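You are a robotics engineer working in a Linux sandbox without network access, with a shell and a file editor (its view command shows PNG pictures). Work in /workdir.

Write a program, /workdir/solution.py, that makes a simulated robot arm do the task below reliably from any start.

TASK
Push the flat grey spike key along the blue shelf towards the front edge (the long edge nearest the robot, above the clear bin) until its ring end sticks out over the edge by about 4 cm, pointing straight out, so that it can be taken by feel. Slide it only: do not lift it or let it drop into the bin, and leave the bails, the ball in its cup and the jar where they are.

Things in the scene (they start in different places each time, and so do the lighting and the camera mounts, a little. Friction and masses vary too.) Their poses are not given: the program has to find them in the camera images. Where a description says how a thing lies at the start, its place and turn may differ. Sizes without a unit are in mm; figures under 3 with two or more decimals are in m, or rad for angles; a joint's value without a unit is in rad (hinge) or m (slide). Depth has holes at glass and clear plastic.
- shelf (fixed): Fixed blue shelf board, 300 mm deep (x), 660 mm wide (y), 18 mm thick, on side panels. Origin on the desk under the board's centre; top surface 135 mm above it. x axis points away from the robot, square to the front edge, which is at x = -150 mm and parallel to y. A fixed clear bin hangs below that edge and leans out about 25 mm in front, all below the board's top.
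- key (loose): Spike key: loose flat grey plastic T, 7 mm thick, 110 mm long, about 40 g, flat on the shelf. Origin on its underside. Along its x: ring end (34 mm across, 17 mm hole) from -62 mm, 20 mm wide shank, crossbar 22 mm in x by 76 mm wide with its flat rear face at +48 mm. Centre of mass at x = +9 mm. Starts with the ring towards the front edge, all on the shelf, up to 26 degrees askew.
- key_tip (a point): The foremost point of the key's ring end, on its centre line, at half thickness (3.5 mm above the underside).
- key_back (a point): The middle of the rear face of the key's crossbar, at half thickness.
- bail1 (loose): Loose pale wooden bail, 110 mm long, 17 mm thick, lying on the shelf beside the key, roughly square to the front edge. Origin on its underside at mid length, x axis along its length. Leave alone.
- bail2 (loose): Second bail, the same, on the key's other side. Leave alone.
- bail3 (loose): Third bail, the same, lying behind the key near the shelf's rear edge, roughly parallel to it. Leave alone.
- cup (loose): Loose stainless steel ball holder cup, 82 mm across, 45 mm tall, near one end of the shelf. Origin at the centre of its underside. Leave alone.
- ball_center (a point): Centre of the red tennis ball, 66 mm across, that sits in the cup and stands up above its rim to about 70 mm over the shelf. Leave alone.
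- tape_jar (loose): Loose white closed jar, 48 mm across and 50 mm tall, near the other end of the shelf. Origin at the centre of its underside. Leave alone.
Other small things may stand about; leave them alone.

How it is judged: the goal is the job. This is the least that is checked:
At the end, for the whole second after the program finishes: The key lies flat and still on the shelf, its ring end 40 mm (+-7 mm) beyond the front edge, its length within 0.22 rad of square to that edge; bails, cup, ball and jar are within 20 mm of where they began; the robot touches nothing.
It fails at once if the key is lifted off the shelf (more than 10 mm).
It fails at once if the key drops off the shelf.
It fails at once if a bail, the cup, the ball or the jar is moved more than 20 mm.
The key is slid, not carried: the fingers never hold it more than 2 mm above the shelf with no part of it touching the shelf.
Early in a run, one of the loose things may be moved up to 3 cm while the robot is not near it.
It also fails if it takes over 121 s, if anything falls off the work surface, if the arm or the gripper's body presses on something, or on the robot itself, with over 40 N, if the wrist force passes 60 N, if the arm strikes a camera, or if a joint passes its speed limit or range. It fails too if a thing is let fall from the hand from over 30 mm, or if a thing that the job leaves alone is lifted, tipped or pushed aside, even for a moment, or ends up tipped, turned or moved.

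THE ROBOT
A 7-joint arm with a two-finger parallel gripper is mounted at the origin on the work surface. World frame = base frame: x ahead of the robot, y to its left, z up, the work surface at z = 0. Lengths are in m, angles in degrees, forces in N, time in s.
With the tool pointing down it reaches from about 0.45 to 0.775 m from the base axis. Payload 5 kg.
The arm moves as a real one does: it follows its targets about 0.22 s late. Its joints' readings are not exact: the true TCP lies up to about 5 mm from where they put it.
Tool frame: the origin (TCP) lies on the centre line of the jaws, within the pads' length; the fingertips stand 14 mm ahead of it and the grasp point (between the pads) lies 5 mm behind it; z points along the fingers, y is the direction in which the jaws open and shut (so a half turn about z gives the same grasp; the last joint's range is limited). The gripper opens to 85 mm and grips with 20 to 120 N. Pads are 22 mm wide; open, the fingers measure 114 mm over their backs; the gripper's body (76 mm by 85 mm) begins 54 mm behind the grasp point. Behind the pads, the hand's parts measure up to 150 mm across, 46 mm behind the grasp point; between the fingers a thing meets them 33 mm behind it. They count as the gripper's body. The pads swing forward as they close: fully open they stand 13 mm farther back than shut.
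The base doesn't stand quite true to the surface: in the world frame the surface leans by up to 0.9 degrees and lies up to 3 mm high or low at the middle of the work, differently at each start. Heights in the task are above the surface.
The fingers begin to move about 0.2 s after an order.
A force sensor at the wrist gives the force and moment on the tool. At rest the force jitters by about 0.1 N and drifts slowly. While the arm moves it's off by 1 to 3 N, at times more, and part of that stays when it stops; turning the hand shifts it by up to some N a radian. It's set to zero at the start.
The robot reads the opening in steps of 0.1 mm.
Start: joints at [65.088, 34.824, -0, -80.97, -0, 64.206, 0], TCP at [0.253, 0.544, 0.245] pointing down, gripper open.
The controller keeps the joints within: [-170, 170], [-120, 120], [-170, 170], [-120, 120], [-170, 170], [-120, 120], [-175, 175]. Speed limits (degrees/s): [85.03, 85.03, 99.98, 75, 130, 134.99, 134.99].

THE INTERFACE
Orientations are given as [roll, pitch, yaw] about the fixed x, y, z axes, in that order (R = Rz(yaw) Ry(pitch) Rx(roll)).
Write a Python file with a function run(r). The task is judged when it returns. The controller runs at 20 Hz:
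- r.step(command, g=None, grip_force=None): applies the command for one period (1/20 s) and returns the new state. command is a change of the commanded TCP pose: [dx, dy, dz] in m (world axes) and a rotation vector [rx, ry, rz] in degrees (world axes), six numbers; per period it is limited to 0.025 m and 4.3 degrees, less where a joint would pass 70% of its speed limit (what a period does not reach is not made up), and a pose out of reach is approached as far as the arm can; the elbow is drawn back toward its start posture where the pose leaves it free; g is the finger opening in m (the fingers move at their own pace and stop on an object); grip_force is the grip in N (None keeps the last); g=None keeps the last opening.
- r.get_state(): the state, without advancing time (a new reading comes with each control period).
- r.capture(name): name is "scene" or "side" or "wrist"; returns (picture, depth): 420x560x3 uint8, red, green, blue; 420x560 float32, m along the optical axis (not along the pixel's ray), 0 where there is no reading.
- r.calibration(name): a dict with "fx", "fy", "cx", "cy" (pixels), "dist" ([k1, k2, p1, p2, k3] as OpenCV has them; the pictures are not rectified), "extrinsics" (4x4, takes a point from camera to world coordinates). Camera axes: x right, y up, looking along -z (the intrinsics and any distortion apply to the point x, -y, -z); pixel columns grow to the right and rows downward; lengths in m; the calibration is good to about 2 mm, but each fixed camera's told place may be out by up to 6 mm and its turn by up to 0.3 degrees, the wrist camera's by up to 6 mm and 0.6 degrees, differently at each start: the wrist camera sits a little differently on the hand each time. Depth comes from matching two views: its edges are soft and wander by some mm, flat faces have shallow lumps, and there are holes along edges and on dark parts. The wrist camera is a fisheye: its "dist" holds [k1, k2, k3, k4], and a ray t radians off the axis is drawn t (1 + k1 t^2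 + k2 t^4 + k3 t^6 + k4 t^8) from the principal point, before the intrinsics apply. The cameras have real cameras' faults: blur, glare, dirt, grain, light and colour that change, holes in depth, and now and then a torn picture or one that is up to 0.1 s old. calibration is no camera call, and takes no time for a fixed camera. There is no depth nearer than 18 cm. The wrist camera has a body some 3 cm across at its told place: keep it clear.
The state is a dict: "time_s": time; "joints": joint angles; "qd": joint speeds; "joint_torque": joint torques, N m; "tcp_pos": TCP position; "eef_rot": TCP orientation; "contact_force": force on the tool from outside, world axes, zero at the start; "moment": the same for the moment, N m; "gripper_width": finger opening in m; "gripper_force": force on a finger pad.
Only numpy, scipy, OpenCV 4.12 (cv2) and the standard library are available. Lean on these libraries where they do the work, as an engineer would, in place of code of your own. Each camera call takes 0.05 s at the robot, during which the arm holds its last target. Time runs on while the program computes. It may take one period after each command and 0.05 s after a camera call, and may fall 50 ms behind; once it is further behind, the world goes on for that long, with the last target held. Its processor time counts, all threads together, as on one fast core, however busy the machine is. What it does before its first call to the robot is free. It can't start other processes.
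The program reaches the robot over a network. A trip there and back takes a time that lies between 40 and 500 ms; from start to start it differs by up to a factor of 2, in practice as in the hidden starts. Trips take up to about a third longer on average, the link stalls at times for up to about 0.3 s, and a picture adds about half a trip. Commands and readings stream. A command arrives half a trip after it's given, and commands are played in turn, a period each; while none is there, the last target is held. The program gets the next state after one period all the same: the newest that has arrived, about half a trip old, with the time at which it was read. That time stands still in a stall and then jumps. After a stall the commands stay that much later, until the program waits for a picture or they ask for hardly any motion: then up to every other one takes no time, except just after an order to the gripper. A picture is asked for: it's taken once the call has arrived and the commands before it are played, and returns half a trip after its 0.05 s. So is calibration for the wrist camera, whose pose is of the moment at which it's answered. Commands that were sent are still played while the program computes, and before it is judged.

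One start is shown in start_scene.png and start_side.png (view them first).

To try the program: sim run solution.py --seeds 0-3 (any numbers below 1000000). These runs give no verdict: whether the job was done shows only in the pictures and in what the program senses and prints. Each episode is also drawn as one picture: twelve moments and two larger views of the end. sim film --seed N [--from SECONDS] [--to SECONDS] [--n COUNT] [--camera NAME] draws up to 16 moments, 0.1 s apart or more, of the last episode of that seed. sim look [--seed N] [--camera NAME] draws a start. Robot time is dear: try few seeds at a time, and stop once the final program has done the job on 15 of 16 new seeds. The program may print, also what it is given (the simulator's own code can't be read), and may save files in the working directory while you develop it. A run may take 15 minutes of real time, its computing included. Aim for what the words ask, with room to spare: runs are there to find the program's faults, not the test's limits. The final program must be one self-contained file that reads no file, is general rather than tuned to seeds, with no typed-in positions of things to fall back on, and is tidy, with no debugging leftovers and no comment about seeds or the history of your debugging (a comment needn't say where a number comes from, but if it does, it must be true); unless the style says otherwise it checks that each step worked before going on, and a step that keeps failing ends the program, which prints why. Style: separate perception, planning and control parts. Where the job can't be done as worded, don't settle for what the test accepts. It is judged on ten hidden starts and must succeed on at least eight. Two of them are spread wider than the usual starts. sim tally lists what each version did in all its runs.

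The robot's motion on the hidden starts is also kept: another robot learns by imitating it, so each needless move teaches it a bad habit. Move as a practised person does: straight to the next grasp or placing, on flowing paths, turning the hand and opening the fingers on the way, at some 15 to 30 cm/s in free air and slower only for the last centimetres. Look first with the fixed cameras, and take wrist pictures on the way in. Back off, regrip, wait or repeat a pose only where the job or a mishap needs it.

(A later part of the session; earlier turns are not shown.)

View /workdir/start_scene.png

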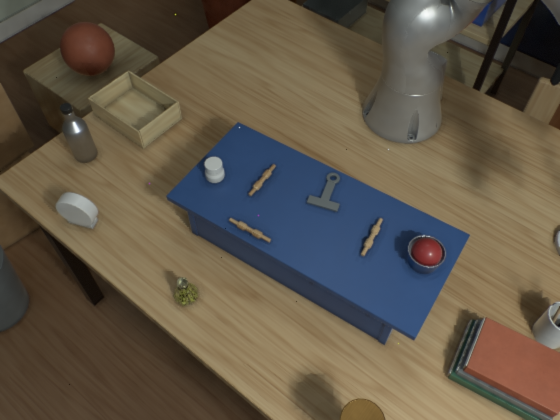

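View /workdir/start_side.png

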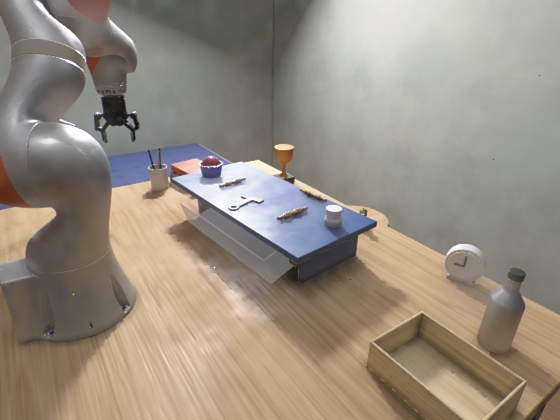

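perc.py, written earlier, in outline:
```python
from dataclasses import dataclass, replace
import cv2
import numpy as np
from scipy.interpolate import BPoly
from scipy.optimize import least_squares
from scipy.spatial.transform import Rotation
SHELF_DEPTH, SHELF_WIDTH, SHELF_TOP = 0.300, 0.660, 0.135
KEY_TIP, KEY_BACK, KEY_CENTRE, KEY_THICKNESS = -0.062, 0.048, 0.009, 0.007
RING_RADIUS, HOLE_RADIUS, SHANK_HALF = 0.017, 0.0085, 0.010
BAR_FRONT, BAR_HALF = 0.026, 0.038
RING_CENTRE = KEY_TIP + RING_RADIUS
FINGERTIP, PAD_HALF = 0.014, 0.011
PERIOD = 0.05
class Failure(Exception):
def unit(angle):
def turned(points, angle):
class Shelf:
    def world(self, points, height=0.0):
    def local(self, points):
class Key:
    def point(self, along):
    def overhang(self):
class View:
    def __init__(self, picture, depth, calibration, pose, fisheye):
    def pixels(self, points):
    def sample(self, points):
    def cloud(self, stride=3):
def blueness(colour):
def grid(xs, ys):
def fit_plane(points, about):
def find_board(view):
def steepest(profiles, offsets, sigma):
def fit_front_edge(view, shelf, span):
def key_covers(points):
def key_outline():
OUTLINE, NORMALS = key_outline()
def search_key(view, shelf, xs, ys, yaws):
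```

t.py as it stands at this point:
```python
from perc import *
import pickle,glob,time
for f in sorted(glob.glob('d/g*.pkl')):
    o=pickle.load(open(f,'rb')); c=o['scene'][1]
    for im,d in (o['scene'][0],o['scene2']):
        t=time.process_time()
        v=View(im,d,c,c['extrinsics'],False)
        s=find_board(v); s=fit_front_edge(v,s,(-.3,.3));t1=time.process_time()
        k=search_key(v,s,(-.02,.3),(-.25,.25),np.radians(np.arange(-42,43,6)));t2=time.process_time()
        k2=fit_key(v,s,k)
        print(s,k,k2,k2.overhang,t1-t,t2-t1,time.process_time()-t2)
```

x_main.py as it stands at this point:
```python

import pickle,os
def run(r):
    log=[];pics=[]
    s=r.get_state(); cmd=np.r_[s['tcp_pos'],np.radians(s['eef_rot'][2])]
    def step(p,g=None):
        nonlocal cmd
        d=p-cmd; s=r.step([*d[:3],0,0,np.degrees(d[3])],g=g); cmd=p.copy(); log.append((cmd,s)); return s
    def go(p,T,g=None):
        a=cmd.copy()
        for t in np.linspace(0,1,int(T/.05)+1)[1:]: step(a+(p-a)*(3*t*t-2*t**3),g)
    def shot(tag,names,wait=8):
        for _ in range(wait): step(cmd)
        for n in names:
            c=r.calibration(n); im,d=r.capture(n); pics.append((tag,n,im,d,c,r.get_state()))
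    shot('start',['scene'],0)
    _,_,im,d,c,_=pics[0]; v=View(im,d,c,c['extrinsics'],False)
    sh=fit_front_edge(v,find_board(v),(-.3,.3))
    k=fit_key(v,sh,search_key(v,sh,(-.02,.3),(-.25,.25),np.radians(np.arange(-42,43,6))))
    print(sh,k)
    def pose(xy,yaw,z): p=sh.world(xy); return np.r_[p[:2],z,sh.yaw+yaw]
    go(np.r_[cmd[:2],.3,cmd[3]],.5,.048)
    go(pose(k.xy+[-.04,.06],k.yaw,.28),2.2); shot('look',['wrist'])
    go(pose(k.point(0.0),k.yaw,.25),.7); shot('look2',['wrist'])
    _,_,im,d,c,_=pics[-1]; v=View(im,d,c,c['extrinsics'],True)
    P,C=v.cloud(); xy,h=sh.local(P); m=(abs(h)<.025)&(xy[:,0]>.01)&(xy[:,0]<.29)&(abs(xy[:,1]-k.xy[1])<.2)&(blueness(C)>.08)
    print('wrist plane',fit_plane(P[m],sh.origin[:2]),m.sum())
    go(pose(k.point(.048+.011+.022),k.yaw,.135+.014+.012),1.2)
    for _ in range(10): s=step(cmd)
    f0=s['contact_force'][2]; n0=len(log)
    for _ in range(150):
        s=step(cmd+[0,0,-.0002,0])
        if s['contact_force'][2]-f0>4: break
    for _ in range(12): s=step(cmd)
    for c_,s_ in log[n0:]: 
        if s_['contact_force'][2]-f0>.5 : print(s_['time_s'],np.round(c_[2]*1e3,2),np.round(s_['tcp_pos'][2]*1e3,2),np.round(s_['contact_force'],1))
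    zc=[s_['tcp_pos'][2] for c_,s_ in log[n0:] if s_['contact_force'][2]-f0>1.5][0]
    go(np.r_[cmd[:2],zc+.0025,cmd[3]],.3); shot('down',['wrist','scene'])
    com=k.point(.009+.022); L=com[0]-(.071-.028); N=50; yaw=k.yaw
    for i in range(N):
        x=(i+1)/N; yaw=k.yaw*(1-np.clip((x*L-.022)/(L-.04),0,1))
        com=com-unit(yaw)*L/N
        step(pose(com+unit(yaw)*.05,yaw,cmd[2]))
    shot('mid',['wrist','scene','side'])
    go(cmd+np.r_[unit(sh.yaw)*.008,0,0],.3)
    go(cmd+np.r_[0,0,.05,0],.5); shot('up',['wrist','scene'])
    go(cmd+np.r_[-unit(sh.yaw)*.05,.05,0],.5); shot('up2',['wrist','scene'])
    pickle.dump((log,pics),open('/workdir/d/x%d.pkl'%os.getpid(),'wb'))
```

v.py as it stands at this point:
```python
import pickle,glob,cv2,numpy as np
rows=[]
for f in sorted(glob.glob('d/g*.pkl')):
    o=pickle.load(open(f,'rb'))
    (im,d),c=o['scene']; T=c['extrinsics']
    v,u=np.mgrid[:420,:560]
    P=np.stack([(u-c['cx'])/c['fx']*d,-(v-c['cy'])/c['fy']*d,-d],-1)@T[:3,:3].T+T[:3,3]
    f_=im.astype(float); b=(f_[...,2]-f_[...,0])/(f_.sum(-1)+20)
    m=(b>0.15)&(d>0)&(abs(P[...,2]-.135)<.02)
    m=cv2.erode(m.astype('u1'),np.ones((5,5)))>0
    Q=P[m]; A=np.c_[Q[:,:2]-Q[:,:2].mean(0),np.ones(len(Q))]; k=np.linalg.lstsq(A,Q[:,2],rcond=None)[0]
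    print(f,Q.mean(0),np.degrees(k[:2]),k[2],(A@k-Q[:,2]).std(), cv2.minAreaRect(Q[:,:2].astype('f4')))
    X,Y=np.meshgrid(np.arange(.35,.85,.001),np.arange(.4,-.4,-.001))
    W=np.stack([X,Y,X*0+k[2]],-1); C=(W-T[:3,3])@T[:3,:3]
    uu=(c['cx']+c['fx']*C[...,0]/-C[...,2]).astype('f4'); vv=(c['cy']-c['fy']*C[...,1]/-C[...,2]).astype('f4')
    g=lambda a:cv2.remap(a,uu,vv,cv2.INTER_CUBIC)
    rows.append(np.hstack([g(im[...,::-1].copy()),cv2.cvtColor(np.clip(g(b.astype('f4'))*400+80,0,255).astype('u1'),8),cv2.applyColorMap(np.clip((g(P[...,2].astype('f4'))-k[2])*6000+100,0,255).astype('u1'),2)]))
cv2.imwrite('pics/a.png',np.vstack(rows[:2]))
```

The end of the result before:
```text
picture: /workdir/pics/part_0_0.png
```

```bash
cd /workdir; python3 - <<'E'
s=open('x_main.py').read()
s=s.replace("""    go(pose(k.point(.048+.011+.022),k.yaw,.135+.014+.012),1.2)""","""    zs=fit_plane(P[m],sh.world(k.point(.08))[:2])[1]; print('zs',zs)
    dump=lambda: pickle.dump((log,pics),open('/workdir/d/x%d.pkl'%os.getpid(),'wb'))
    dump()
    go(pose(k.point(.048+.011+.022),k.yaw,zs+.011+.006),1.2)""")
s=s.replace("range(150)","range(250)").replace("-.0002,0]","-.00006,0]").replace("f0>4: break","f0>2: break\n    step(cmd+[0,0,.002,0])")
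s=s.replace("f0>1.5][0]","f0>1.0][0]; print('zc',zc)")
open('x_main.py','w').write(s)
E
cat perc.py x_main.py > x.py; sim run x.py --seeds 0; ls d
```

```text
seed 0: ran (31.02 s, 0.06 s of it while the program computed)
  peaks (forces smoothed over 0.04 s; joint_speed as a share of its limit): {'wrist_N': 16.36, 'joint_speed': 0.33}
  printed:
       fit 150 -0.51 0.94
    Shelf(origin=array([0.38495829, 0.03315551, 0.14408299]), yaw=np.float64(-0.14910011027375245), slope=array([-0.00387072,  0.01331066])) Key(xy=array([0.11738334, 0.03774416]), yaw=np.float64(0.20535658403719542))
    wrist plane (array([0.00141544, 0.01791252]), np.float64(0.14070849249348039)) 3108
    zs 0.14143061274766766
    8.7 158.19 159.4 [ 0.9 -0.8 -0.2]
    8.75 158.13 159.03 [ 1.  -0.7 -0.3]
    8.8 158.07 158.81 [ 1.  -0.7 -0.2]
    8.85 158.01 158.66 [ 0.8 -0.6 -0.2]
    8.9 157.95 158.57 [ 0.7 -0.7 -0.2]
    8.9583 157.89 158.51 [ 0.9 -0.8 -0. ]
    9.0083 157.83 158.48 [ 0.8 -0.7 -0.1]
    9.0583 157.77 158.45 [ 0.7 -0.7 -0.1]
    9.0917 157.71 158.43 [ 0.6 -0.7  0.1]
    9.1583 157.65 158.37 [ 0.8 -0.7 -0.1]
    9.1833 157.59 158.35 [ 0.6 -0.8  0.1]
    9.2333 157.53 158.3 [ 0.6 -0.8 -0. ]
    9.3083 157.47 158.22 [ 0.7 -0.9  0. ]
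    9.35 157.41 158.17 [ 0.9 -0.8 -0. ]
    9.3917 157.35 158.12 [ 0.6 -0.6  0.1]
    9.45 157.29 158.05 [ 0.7 -0.8 -0. ]
    9.45 157.23 158.05 [ 0.7 -0.8 -0. ]
    9.55 157.17 157.94 [ 0.8 -0.8 -0. ]
    9.6 157.11 157.88 [ 0.8 -0.9  0.1]
    9.6583 157.05 157.81 [ 0.8 -1.  -0.1]
    9.7 156.99 157.76 [ 0.7 -0.9  0. ]
    9.7417 156.93 157.71 [ 0.5 -0.9  0. ]
    9.7917 156.87 157.65 [ 0.7 -0.8 -0.1]
    9.85 156.81 157.58 [ 0.9 -0.9  0.2]
    9.9 156.75 157.52 [ 0.7 -0.8  0. ]
    9.9583 156.69 157.45 [ 0.8 -1.1  0.1]
    10.0 156.63 157.4 [ 0.8 -1.   0.1]
    10.05 156.57 157.34 [ 0.7 -1.  -0. ]
    10.1 156.51 157.28 [ 0.7 -1.   0.2]
    10.1583 156.45 157.21 [ 0.8 -0.8  0.1]
    10.1917 156.39 157.17 [ 0.9 -0.7  0.2]
    10.2333 156.33 157.12 [ 0.7 -0.9  0.1]
    10.2833 156.27 157.06 [ 0.9 -0.8  0.1]
    10.3333 156.21 157.0 [ 0.9 -0.9 -0. ]
    10.4 156.15 156.92 [ 0.8 -0.9  0. ]
    10.4417 156.09 156.87 [ 0.8 -0.8  0.2]
    10.5 156.03 156.8 [ 0.9 -0.8  0.2]
    10.5417 155.97 156.75 [ 0.9 -0.8  0.1]
    10.6 155.91 156.68 [ 1.  -0.8  0.3]
    10.65 155.85 156.62 [ 0.9 -0.8  0.3]
    10.7 155.79 156.56 [ 1.  -0.8  0.2]
    10.7583 155.73 156.49 [ 0.7 -1.   0.2]
    10.8 155.67 156.44 [ 0.7 -0.9  0.1]
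    10.85 155.61 156.38 [ 0.8 -0.8  0.1]
    10.8917 155.55 156.33 [ 0.8 -0.9  0.4]
    10.9583 155.49 156.25 [ 0.9 -0.8 -0. ]
    11.0083 155.43 156.19 [ 0.8 -0.8  0.1]
    11.05 155.37 156.14 [ 0.9 -0.7  0.1]
    11.075 155.31 156.11 [ 0.7 -0.7 -0. ]
    11.1417 155.25 156.03 [ 0.6 -0.9  0.2]
    11.2 155.19 155.96 [ 0.8 -0.8  0. ]
    11.25 155.13 155.9 [ 0.7 -0.9 -0. ]
    11.3 155.07 155.84 [ 0.7 -0.9  0.1]
    11.3417 155.01 155.79 [ 0.7 -0.7 -0.1]
    11.4 154.95 155.72 [ 0.6 -0.9  0.2]
    11.4417 154.89 155.67 [ 0.7 -0.9 -0.2]
    11.5 154.83 155.6 [ 0.6 -0.7 -0.3]
    11.5417 154.77 155.55 [ 0.7 -0.8 -0.2]
    11.5917 154.71 155.49 [ 0.7 -0.7  0.1]
    11.6333 154.65 155.44 [ 0.6 -0.9  0.2]
    11.7083 154.59 155.35 [ 0.7 -0.8  0.1]
    11.7583 154.53 155.29 [ 0.7 -0.8 -0. ]
    11.8 154.47 155.24 [ 0.9 -0.7  0. ]
    11.8417 154.41 155.19 [ 0.7 -0.9 -0.1]
    11.8667 154.35 155.16 [ 0.6 -0.9 -0. ]
    11.9333 154.29 155.08 [ 1.  -0.8 -0.1]
    12.0 154.23 155.0 [ 0.9 -0.8 -0.1]
    12.05 154.17 154.94 [ 0.7 -0.8 -0.2]
    12.1 154.11 154.88 [ 0.8 -0.9 -0.3]
    12.1583 154.05 154.81 [ 0.9 -0.6 -0.1]
    12.175 153.99 154.79 [ 0.9 -0.9 -0.2]
    12.2167 153.93 154.74 [ 0.8 -0.6 -0.1]
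    12.3 153.87 154.63 [ 0.7 -0.6 -0.3]
    12.35 153.81 154.58 [ 0.9 -0.7 -0.1]
    12.3917 153.75 154.53 [ 0.9 -0.6 -0.1]
    12.45 153.69 154.46 [ 0.7 -0.7 -0. ]
    12.5 153.63 154.4 [ 1.  -0.7  0. ]
    12.5583 153.57 154.33 [ 0.8 -0.6 -0.1]
    12.6083 153.51 154.27 [ 0.9 -0.7 -0. ]
    12.65 153.45 154.22 [ 1.  -0.6 -0. ]
    12.7083 153.39 154.15 [ 0.9 -0.6  0. ]
    12.7583 153.33 154.09 [ 0.9 -0.6  0. ]
    12.8 153.27 154.04 [ 0.9 -0.5  0. ]
    12.8417 153.21 153.99 [ 1.  -0.6  0. ]
    12.9 153.15 153.92 [ 1.  -0.5  0.1]
    12.9333 153.09 153.88 [ 0.8 -0.6 -0.1]
    13.0083 153.03 153.79 [ 1.1 -0.8  0.1]
    13.0417 152.97 153.75 [ 1.  -0.7  0.2]
    13.1083 152.91 153.67 [ 1.1 -0.6 -0.1]
    13.15 152.85 153.62 [ 1.2 -0.7  0. ]
    13.2 152.79 153.56 [ 1.  -0.6  0.1]
    13.2583 152.73 153.49 [ 1.1 -0.7 -0. ]
    13.2833 152.67 153.46 [ 0.9 -0.9  0. ]
    13.3333 152.61 153.4 [ 0.8 -0.7 -0.1]
    13.4 152.55 153.32 [ 0.8 -0.7  0. ]
    13.4583 152.49 153.25 [ 0.7 -0.6 -0. ]
    13.5 152.43 153.2 [ 0.8 -0.7 -0. ]
    13.5583 152.37 153.13 [ 0.7 -0.8  0.1]
    13.6 152.31 153.08 [ 0.7 -0.7  0. ]
    13.65 152.25 153.02 [ 0.7 -0.6 -0.1]
    13.6917 152.19 152.97 [ 0.9 -0.6  0.2]
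    13.7333 152.13 152.92 [ 0.9 -0.7  0.1]
    13.8 152.07 152.84 [ 0.7 -0.9  0. ]
    13.85 152.01 152.78 [ 0.8 -0.7  0. ]
    13.9 151.95 152.72 [ 0.7 -0.7  0.1]
    13.9583 151.89 152.65 [ 0.5 -0.7  0.3]
    13.9917 151.83 152.61 [ 0.7 -0.7  0.2]
    14.0583 151.77 152.53 [ 0.7 -0.5  0.1]
    14.075 151.71 152.51 [ 0.8 -0.6  0. ]
    14.15 151.65 152.42 [ 0.7 -0.4  0. ]
    14.2 151.59 152.36 [ 0.8 -0.6  0. ]
    14.2417 151.53 152.31 [ 0.8 -0.6  0.1]
    14.2917 151.47 152.25 [ 0.8 -0.5 -0. ]
    14.3333 151.41 152.2 [ 0.7 -0.6  0.1]
    14.3667 151.35 152.16 [ 0.6 -0.6  0.1]
    14.45 151.29 152.06 [ 0.6 -0.8  0. ]
    14.5 151.23 152.0 [ 0.7 -0.6  0.1]
    14.5417 151.17 151.95 [ 0.7 -0.8  0. ]
    14.5833 151.11 151.9 [ 0.8 -0.6 -0.2]
    14.6417 151.05 151.83 [ 0.7 -0.9 -0.1]
    14.6917 150.99 151.77 [ 0.7 -0.7 -0. ]
    14.7583 150.93 151.69 [ 0.8 -0.8 -0.1]
    14.8 150.87 151.64 [ 0.7 -0.8 -0.1]
    14.85 150.81 151.58 [ 0.7 -0.9  0.1]
    14.9083 150.75 151.51 [ 0.7 -0.7 -0.1]
    14.9583 150.69 151.45 [ 0.7 -0.6  0. ]
    15.0083 150.63 151.39 [ 0.6 -0.8 -0. ]
    15.05 150.57 151.34 [ 0.8 -0.8  0.1]
    15.1 150.51 151.28 [ 0.9 -0.6  0. ]
    15.1417 150.45 151.23 [ 0.6 -0.7 -0.1]
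    15.2 150.39 151.16 [ 0.6 -0.9  0. ]
    15.2583 150.33 151.09 [ 0.6 -0.8  0.1]
    15.3083 150.27 151.03 [ 0.7 -0.8 -0. ]
    15.3583 150.21 150.97 [ 0.6 -0.9  0.8]
    15.4 150.15 150.95 [ 0.2 -0.9  2. ]
    15.4583 152.15 150.92 [-0.2 -0.9  3.9]
    15.5 152.15 150.9 [-0.6 -1.2  4.9]
    15.5583 152.15 150.88 [-1.3 -1.3  6.7]
    15.6083 152.15 150.86 [-1.8 -1.2  8. ]
    15.6417 152.15 150.85 [-1.9 -1.3  9.1]
    15.6833 152.15 150.83 [-2.  -1.2 10.3]
    15.75 152.15 150.81 [-2.8 -1.4 12.2]
    15.7917 152.15 150.8 [-3.1 -1.3 13.5]
    15.8417 152.15 150.78 [-3.7 -1.3 14.9]
    15.8917 152.15 150.77 [-4.  -1.5 16.4]
    15.95 152.15 150.88 [-2.2 -1.3  7.2]
    16.0 152.15 151.06 [ 0.9 -0.7 -0.1]
    16.0583 152.15 151.38 [ 1.  -0.9 -0. ]
    zc 0.15757789286365886
seed 0 drawn, picture: /workdir/pics/film_5_0.png
1 run
g0_891.pkl
g1_889.pkl
g2_890.pkl
x3210.pkl
```

```bash
cd /workdir; cat > v.py <<'E'
import pickle,glob,cv2,numpy as np
log,pics=pickle.load(open('d/x3210.pkl','rb'))
ims=[]
for tag,n,im,d,c,s in pics:
    im=im[...,::-1].copy(); cv2.putText(im,tag+' '+n,(5,20),0,.7,(0,255,0),2); ims.append(im)
    print(tag,n,s['tcp_pos'],s['gripper_width'],s['time_s'])
d=pics[2][3]; ims.append(cv2.applyColorMap(np.clip(d*500,0,255).astype('u1'),2))
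while len(ims)%4: ims.append(ims[0]*0)
cv2.imwrite('pics/a.png',np.vstack([np.hstack(ims[i:i+4]) for i in range(0,len(ims),4)]))
cv2.imwrite('pics/b.png',np.vstack([cv2.resize(pics[i][2][160:340,130:430,::-1],None,fx=4.5,fy=4.5,interpolation=cv2.INTER_CUBIC) for i in (1,3)]))
E
python3 v.py
```

View /workdir/pics/a.png

View /workdir/pics/b.png

```text
start scene [0.25273139 0.5441639  0.24532168] 0.085426 0.4667
look wrist [0.47600409 0.11831471 0.28000045] 0.048037 4.7083
look2 wrist [0.50664598 0.05304225 0.24999881] 0.048037 6.85
down wrist [0.58751733 0.0575969  0.16007546] 0.048037 17.8
down scene [0.587519   0.05759552 0.16007772] 0.048037 18.45
mid wrist [0.48273769 0.05200665 0.16007528] 0.048037 22.45
mid scene [0.48273906 0.05200633 0.16007655] 0.048037 23.1083
mid side [0.48273895 0.05200842 0.16007771] 0.048037 23.775
up wrist [0.49065018 0.05081711 0.2100755 ] 0.048037 26.0083
up scene [0.49064848 0.05081584 0.21007627] 0.048037 26.6583
up2 wrist [0.44120528 0.05824649 0.26007629] 0.048037 28.875
up2 scene [0.44120476 0.05824412 0.26007821] 0.048037 29.5167
```

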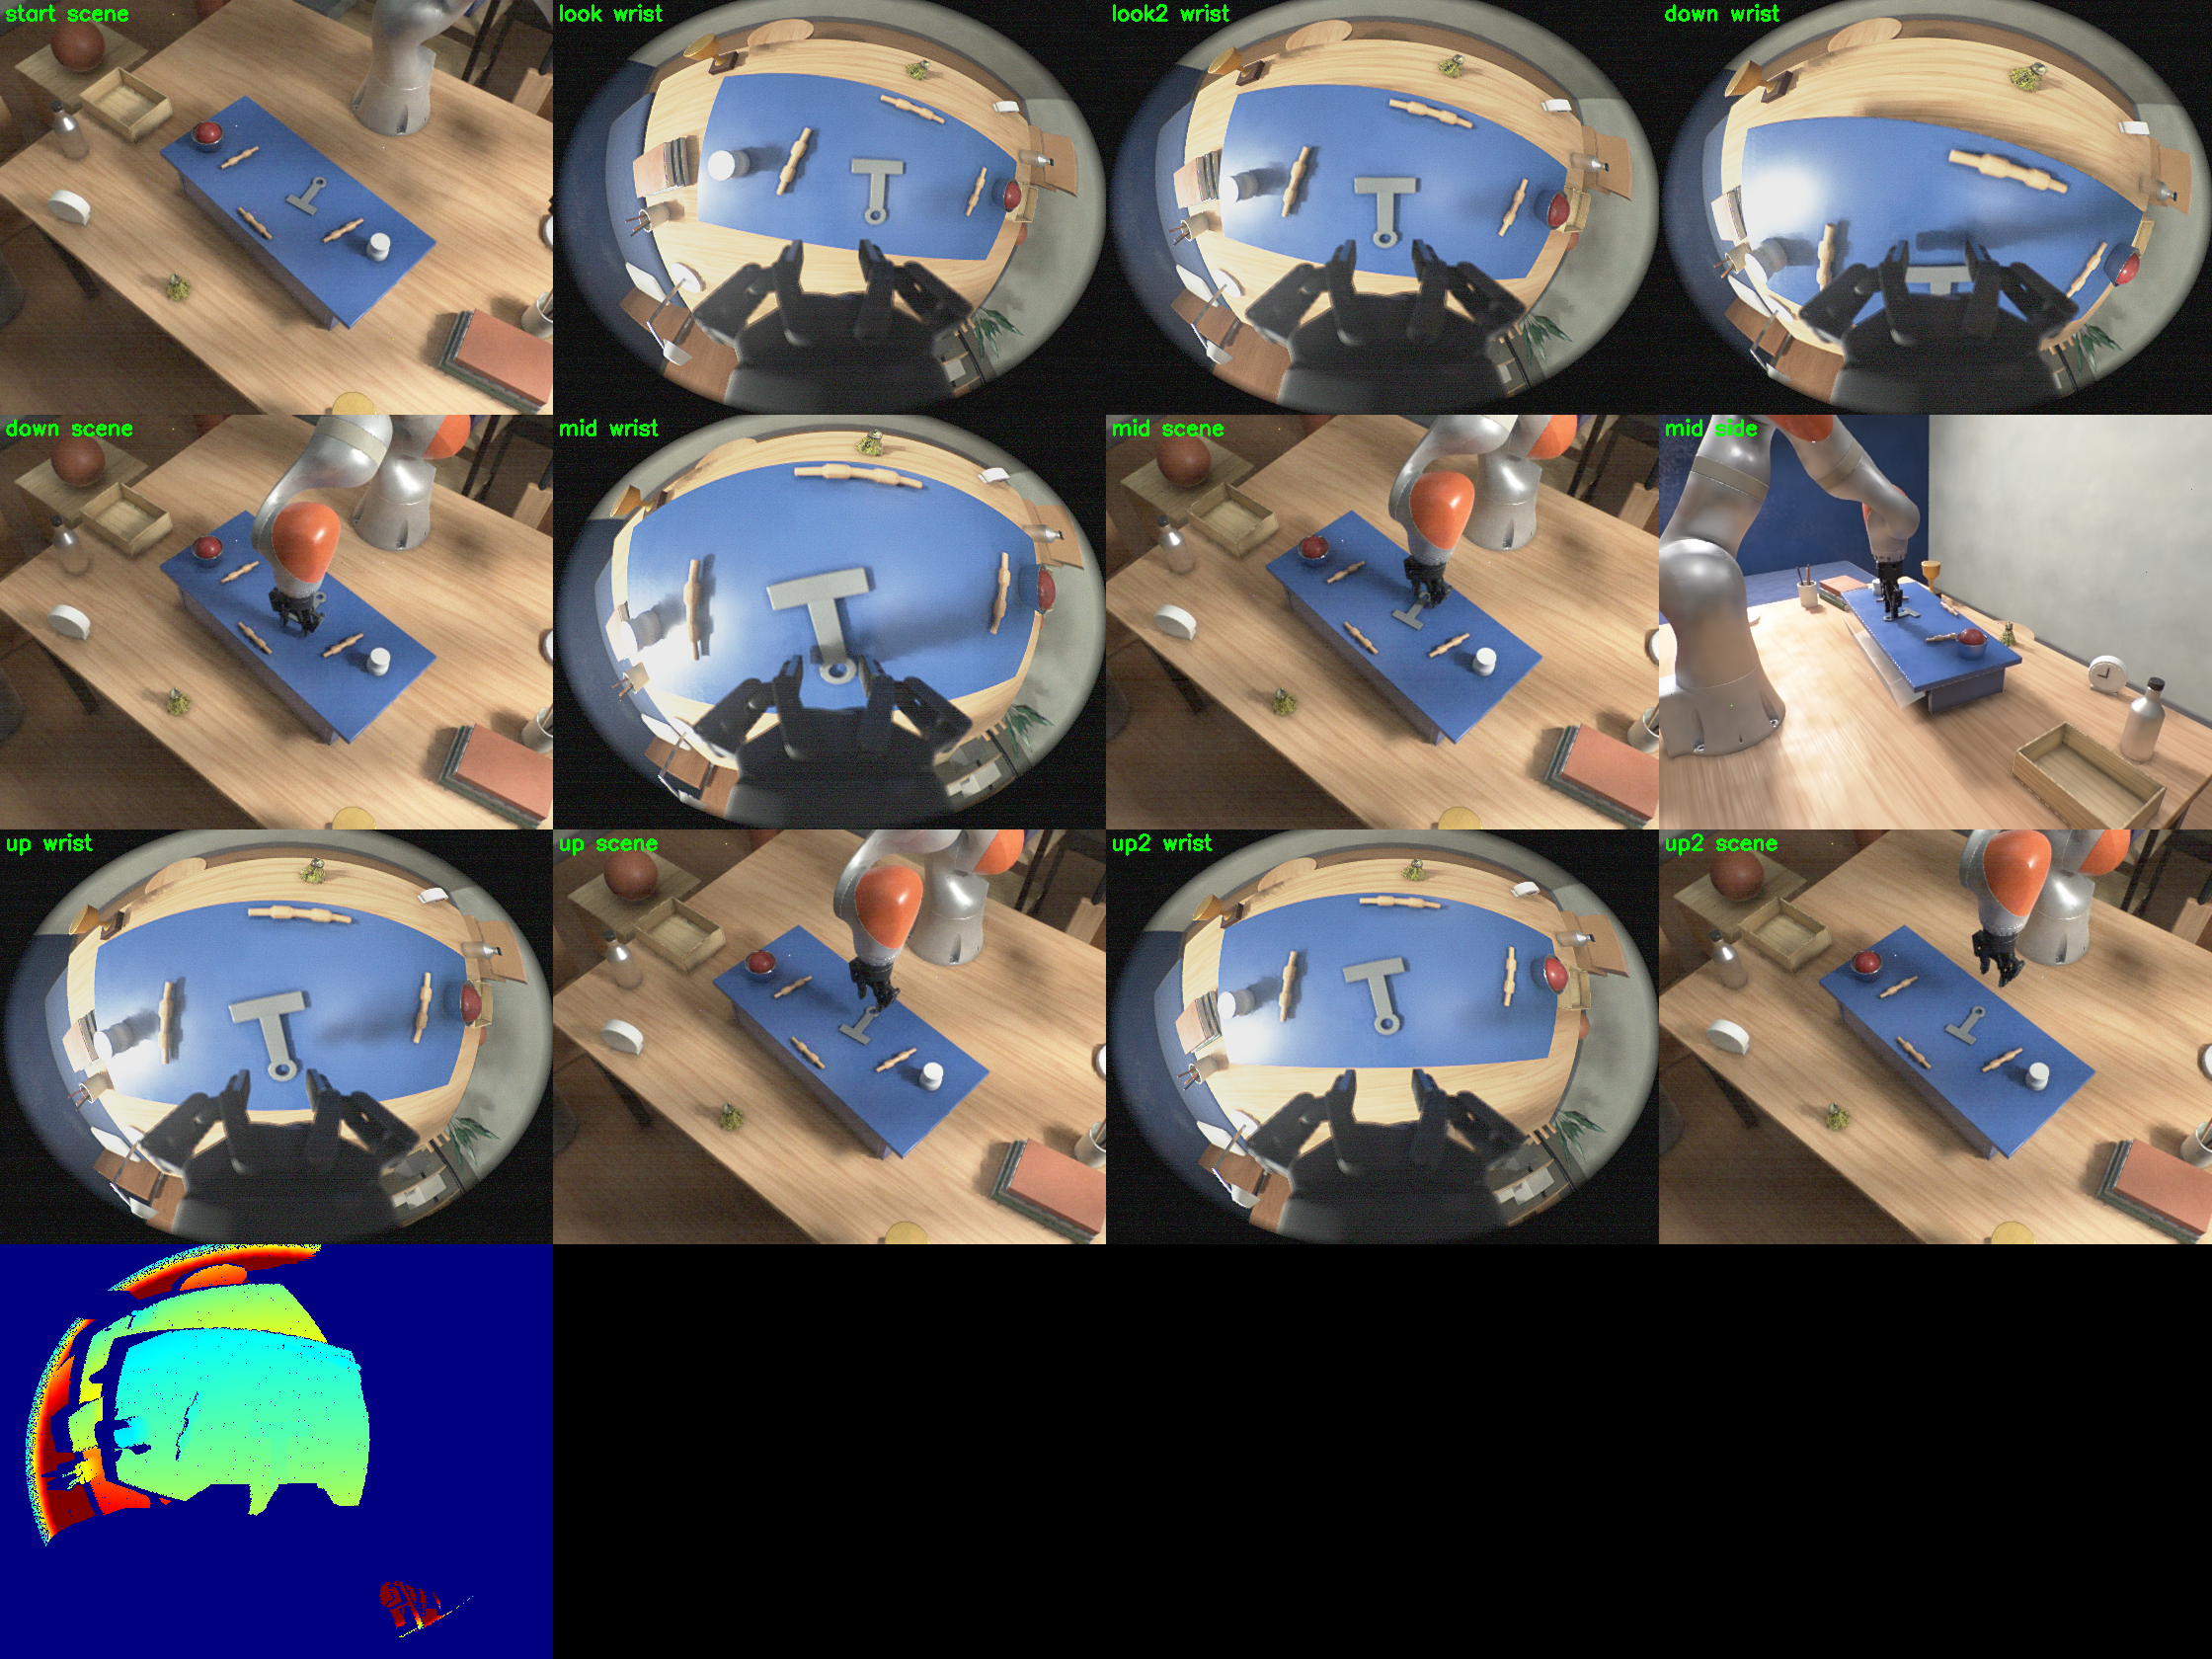

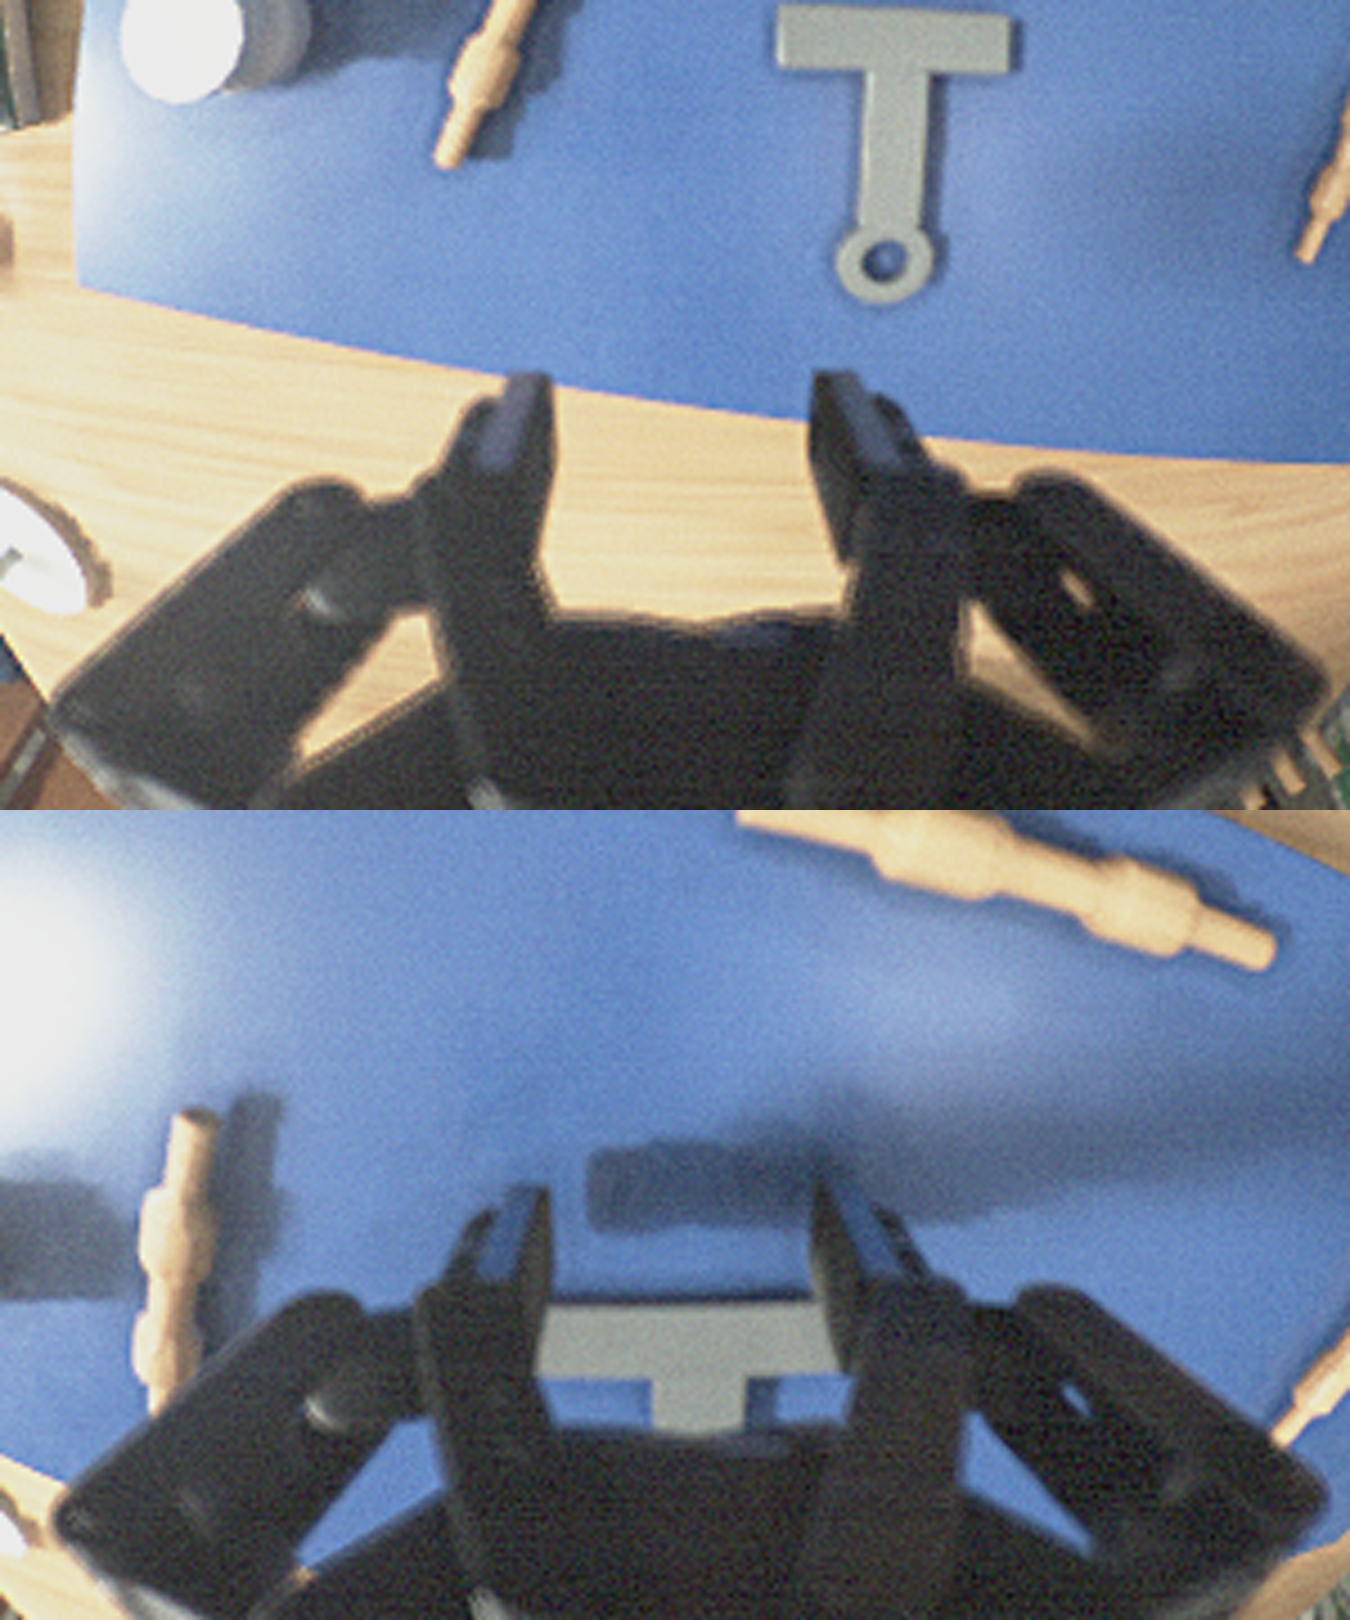

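```bash
cd /workdir; cat > t.py <<'E'
from perc import *
import pickle
log,pics=pickle.load(open('d/x3210.pkl','rb'))
_,_,im,d,c,_=pics[0]; v=View(im,d,c,c['extrinsics'],False)
sh=fit_front_edge(v,find_board(v),(-.3,.3))
for tag,n,im,d,c,s in pics:
    if n!='wrist': continue
    v=View(im,d,c,c['extrinsics'],True)
    T=np.eye(4);T[:3,:3]=Rotation.from_euler('xyz',s['eef_rot'],degrees=True).as_matrix();T[:3,3]=s['tcp_pos']
    he=np.linalg.inv(T)@c['extrinsics']
    P,C=v.cloud(2); xy,h=sh.local(P); m=(abs(h)<.025)&(xy[:,0]>.01)&(xy[:,0]<.29)&(abs(xy[:,1]-.04)<.15)&(blueness(C)>.08)
    print(tag,m.sum())
    if m.sum()>100:
        sl,z=fit_plane(P[m],sh.world([.12,.04])[:2]); print(' plane',sl,z)
    s2=replace(sh,origin=np.r_[sh.origin[:2],.1407],slope=np.array([.0014,.0179]))
    try:
        s2=fit_front_edge(v,s2,(-.15,.2)); k=fit_key(v,s2,search_key(v,s2,(-.02,.3),(-.25,.25),np.radians(np.arange(-42,43,6))))
        print(' ',s2.origin,s2.yaw,k,k.overhang,s2.world(k.xy))
    except Failure as e: print(e)
print(he.round(5))
im=pics[10][2][230:340,130:430,::-1]
z=cv2.resize(im,None,fx=7,fy=7,interpolation=cv2.INTER_CUBIC)
for u in range(130,430,10):
    cv2.line(z,((u-130)*7+3,0),((u-130)*7+3,800),(0,120,0),1); cv2.putText(z,str(u),((u-130)*7,12),0,.45,(0,0,255),1)
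for u in range(230,340,10):
    cv2.line(z,(0,(u-230)*7+3),(2100,(u-230)*7+3),(0,120,0),1); cv2.putText(z,str(u),(0,(u-230)*7+3),0,.45,(0,0,255),1)
cv2.imwrite('pics/a.png',z)
E
python3 t.py
```

View /workdir/pics/a.png

```text
look 4735
 plane [0.00155174 0.01766321] 0.14040108343738958
   fit 149 0.25 0.43
  [0.39075756 0.03228435 0.14069253] -0.14455700580495484 Key(xy=array([0.11857714, 0.03477728]), yaw=np.float64(0.2092129131166425)) -0.05792906571892787 [0.51310773 0.04961738 0.14117408]
look2 6309
 plane [0.00123542 0.01750007] 0.1413256420692891
   fit 149 0.37 0.44
  [0.39009991 0.03238298 0.14069337] -0.14656994483008104 Key(xy=array([0.11864605, 0.03443018]), yaw=np.float64(0.20923731755050107)) -0.05799829015208586 [0.5125022  0.04911624 0.14116426]
down 2
the shelf's front edge is not in view
mid 5
   fit 139 0.32 0.44
  [0.40192951 0.03060585 0.14067812] -0.21643862950771914 Key(xy=array([0.10473138, 0.04135459]), yaw=np.float64(0.28180492255519773)) -0.045176967672971774 [0.51309836 0.04850423 0.14115414]
up 5040
 plane [0.00347451 0.01823254] 0.14075798696298783
   fit 150 0.29 0.47
  [0.39108333 0.03223548 0.14069211] -0.14544049305173773 Key(xy=array([0.11801316, 0.03426525]), yaw=np.float64(0.20733990726959098)) -0.057341072533627274 [0.51281653 0.04903553 0.14116325]
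up2 6825
 plane [0.00393225 0.01782853] 0.1391182732751472
   fit 150 0.2 0.48
  [0.39374525 0.03183554 0.14068867] -0.1449325609004351 Key(xy=array([0.11773786, 0.03502039]), yaw=np.float64(0.20692356851718433)) -0.057060472165853575 [0.51530655 0.04948439 0.14117477]
[[ 2.2000e-04  9.5419e-01  2.9921e-01  7.9420e-02]
 [ 1.0000e+00 -4.7000e-04  7.4000e-04 -1.0400e-03]
 [ 8.4000e-04  2.9921e-01 -9.5419e-01 -1.2690e-01]
 [ 0.0000e+00  0.0000e+00  0.0000e+00  1.0000e+00]]
```

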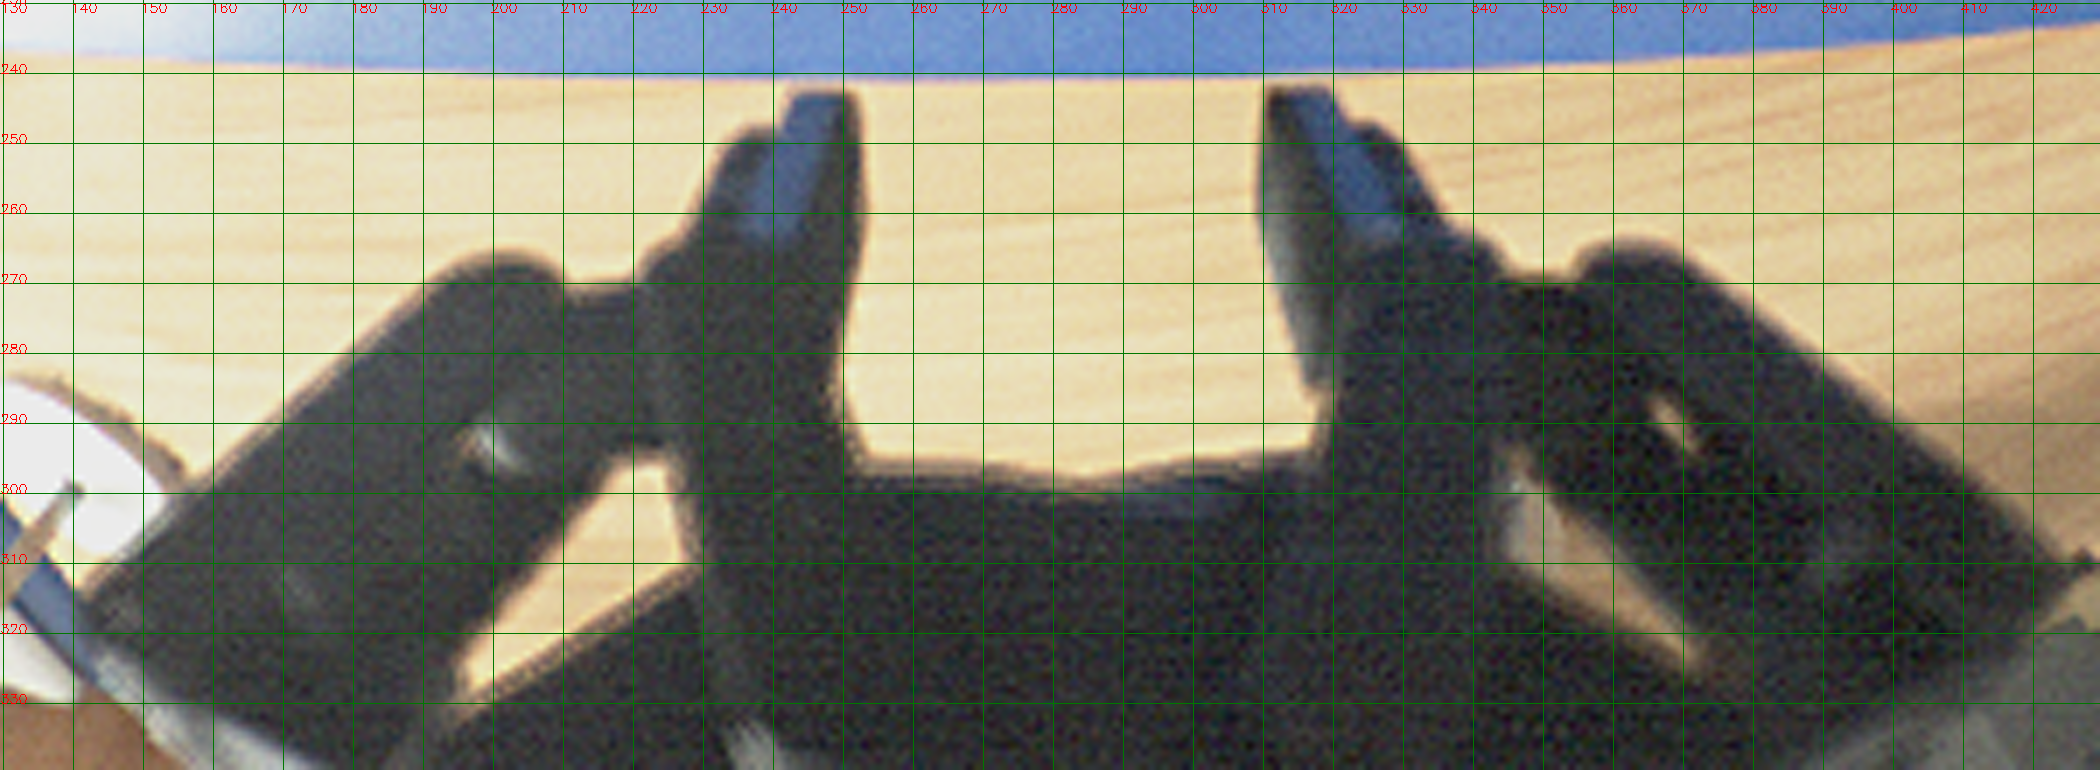

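```bash
cd /workdir; cat > t.py <<'E'
from perc import *
import pickle
np.set_printoptions(precision=4,suppress=True,linewidth=160)
log,pics=pickle.load(open('d/x3210.pkl','rb'))
_,_,im,d,c,_=pics[0]; v=View(im,d,c,c['extrinsics'],False)
sh=fit_front_edge(v,find_board(v),(-.3,.3))
ys=np.arange(-.32,.321,.008); xs=np.arange(.01,.295,.008)
pts=np.vstack([np.c_[ys*0,ys],np.c_[ys*0+.3,ys],np.c_[xs,xs*0-.33],np.c_[xs,xs*0+.33]])
nr=np.vstack([np.tile(n,(len(a),1)) for n,a in (((-1,0),ys),((1,0),ys),((0,-1),xs),((0,1),xs))])
import sys
out=[]
for tag,n,im,d,c,s in pics:
    if n!='wrist': continue
    v=View(im,d,c,c['extrinsics'],True)
    s2=replace(sh,origin=np.r_[.391,.032,.1407],yaw=-.145,slope=np.array([.0014,.0179]))
    for R in (8,4,3):
        p0=v.pixels(s2.world(pts)).astype(float); t=v.pixels(s2.world(pts+nr[:,::-1]*.003))-p0; t/=np.linalg.norm(t,axis=1)[:,None]
        N=t[:,::-1]*[1,-1]; N*=np.sign(np.sum(N*(v.pixels(s2.world(pts+nr*.003))-p0),1))[:,None]
        off=np.arange(-R,R+.01,.25); col=cv2.remap(v.colour,(p0[:,None]+off[:,None]*N[:,None]).astype('f4'),None,1)
        f,pk=steepest(col[...,0]-col[...,2],off,.8); b=blueness(col); use=(b[:,0]>.08)&(b[:,-1]<-.03)
        tgt=p0+f[:,None]*N
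        mk=lambda p: Shelf(s2.origin+p[:3],s2.yaw+p[3],s2.slope+p[4:6])
        fit=least_squares(lambda p:np.sum((v.pixels(mk(p).world(pts[use]))-tgt[use])*N[use],1),np.zeros(6),loss='soft_l1',f_scale=.3,jac=lambda p:np.array([(np.sum((v.pixels(mk(p+e).world(pts[use]))-v.pixels(mk(p-e).world(pts[use])))*N[use],1))/2e-3 for e in np.eye(6)*1e-3]).T)
        s2=mk(fit.x)
    print(tag,use.sum(),fit.fun.std().round(2),s2.origin,round(s2.yaw,4),s2.slope,s2.world([.12,.04]))
    try:
        k=fit_key(v,s2,Key(np.array([.118,.035]),.208));print('   ',k.xy,k.yaw,k.overhang,s2.world(k.xy))
    except Failure as e: print(e)
    P,C=v.cloud(1); xy,h=s2.local(P); m=(abs(h)<.012)&(blueness(C)>.08)
    z=np.zeros((330,700),'u1'); ij=((xy[m]+[.015,.35])*1000).astype(int); ok=(ij>=0).all(1)&(ij<[330,700]).all(1); z[ij[ok,0],ij[ok,1]]=np.clip(128+h[m][ok]*20000,1,255)
    out.append(cv2.applyColorMap(cv2.dilate(z,np.ones((2,2))),2))
    if m.sum()>100: print('    depth',np.median(h[m]))
cv2.imwrite('pics/a.png',np.vstack([np.hstack(out[:2]),np.hstack(out[4:])]))
E
python3 t.py
```

View /workdir/pics/a.png

```text
look 196 0.12 [0.3894 0.0307 0.1387] -0.1438 [-0.0011  0.0172] [0.5138 0.0531 0.139 ]
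   fit 149 0.45 0.4
    [0.1197 0.0358] 0.20736438059334003 -0.059046697223834994 [0.513  0.049  0.1389]
    depth 0.0015773269167749437
look2 169 0.23 [0.3883 0.0297 0.1389] -0.1447 [0.0046 0.0162] [0.5128 0.0519 0.1398]
   fit 147 0.53 0.41
    [0.1198 0.0371] 0.20783034241896906 -0.059129841017558145 [0.5122 0.0491 0.1398]
    depth 0.0013092279743996103
down 133 0.63 [0.3888 0.0281 0.1392] -0.1458 [0.0024 0.0173] [0.5134 0.0502 0.1399]
   fit 57 -1.13 1.06
    [0.1172 0.0367] 0.20423833992615298 -0.0565222291798382 [0.5102 0.0474 0.1398]
    depth 0.0012798468579057328
mid 152 0.31 [0.3878 0.0277 0.1381] -0.1449 [0.0096 0.018 ] [0.5124 0.0499 0.1397]
   fit 140 0.59 0.44
    [0.1206 0.0388] 0.20861821722892443 -0.05995020823753858 [0.5128 0.0486 0.1397]
up 164 0.2 [0.3886 0.0296 0.1382] -0.1447 [0.0047 0.0178] [0.5131 0.0519 0.1392]
   fit 150 0.55 0.42
    [0.1198 0.0372] 0.20674615496209775 -0.05909737634679038 [0.5125 0.0491 0.1392]
    depth 0.0014831918885411049
up2 185 0.14 [0.3918 0.0305 0.1373] -0.1443 [0.0009 0.0178] [0.5163 0.0528 0.1378]
   fit 150 0.53 0.33
    [0.1198 0.0367] 0.20608580992119901 -0.05909694708678457 [0.5156 0.0495 0.1377]
    depth 0.0013705640186517636
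```

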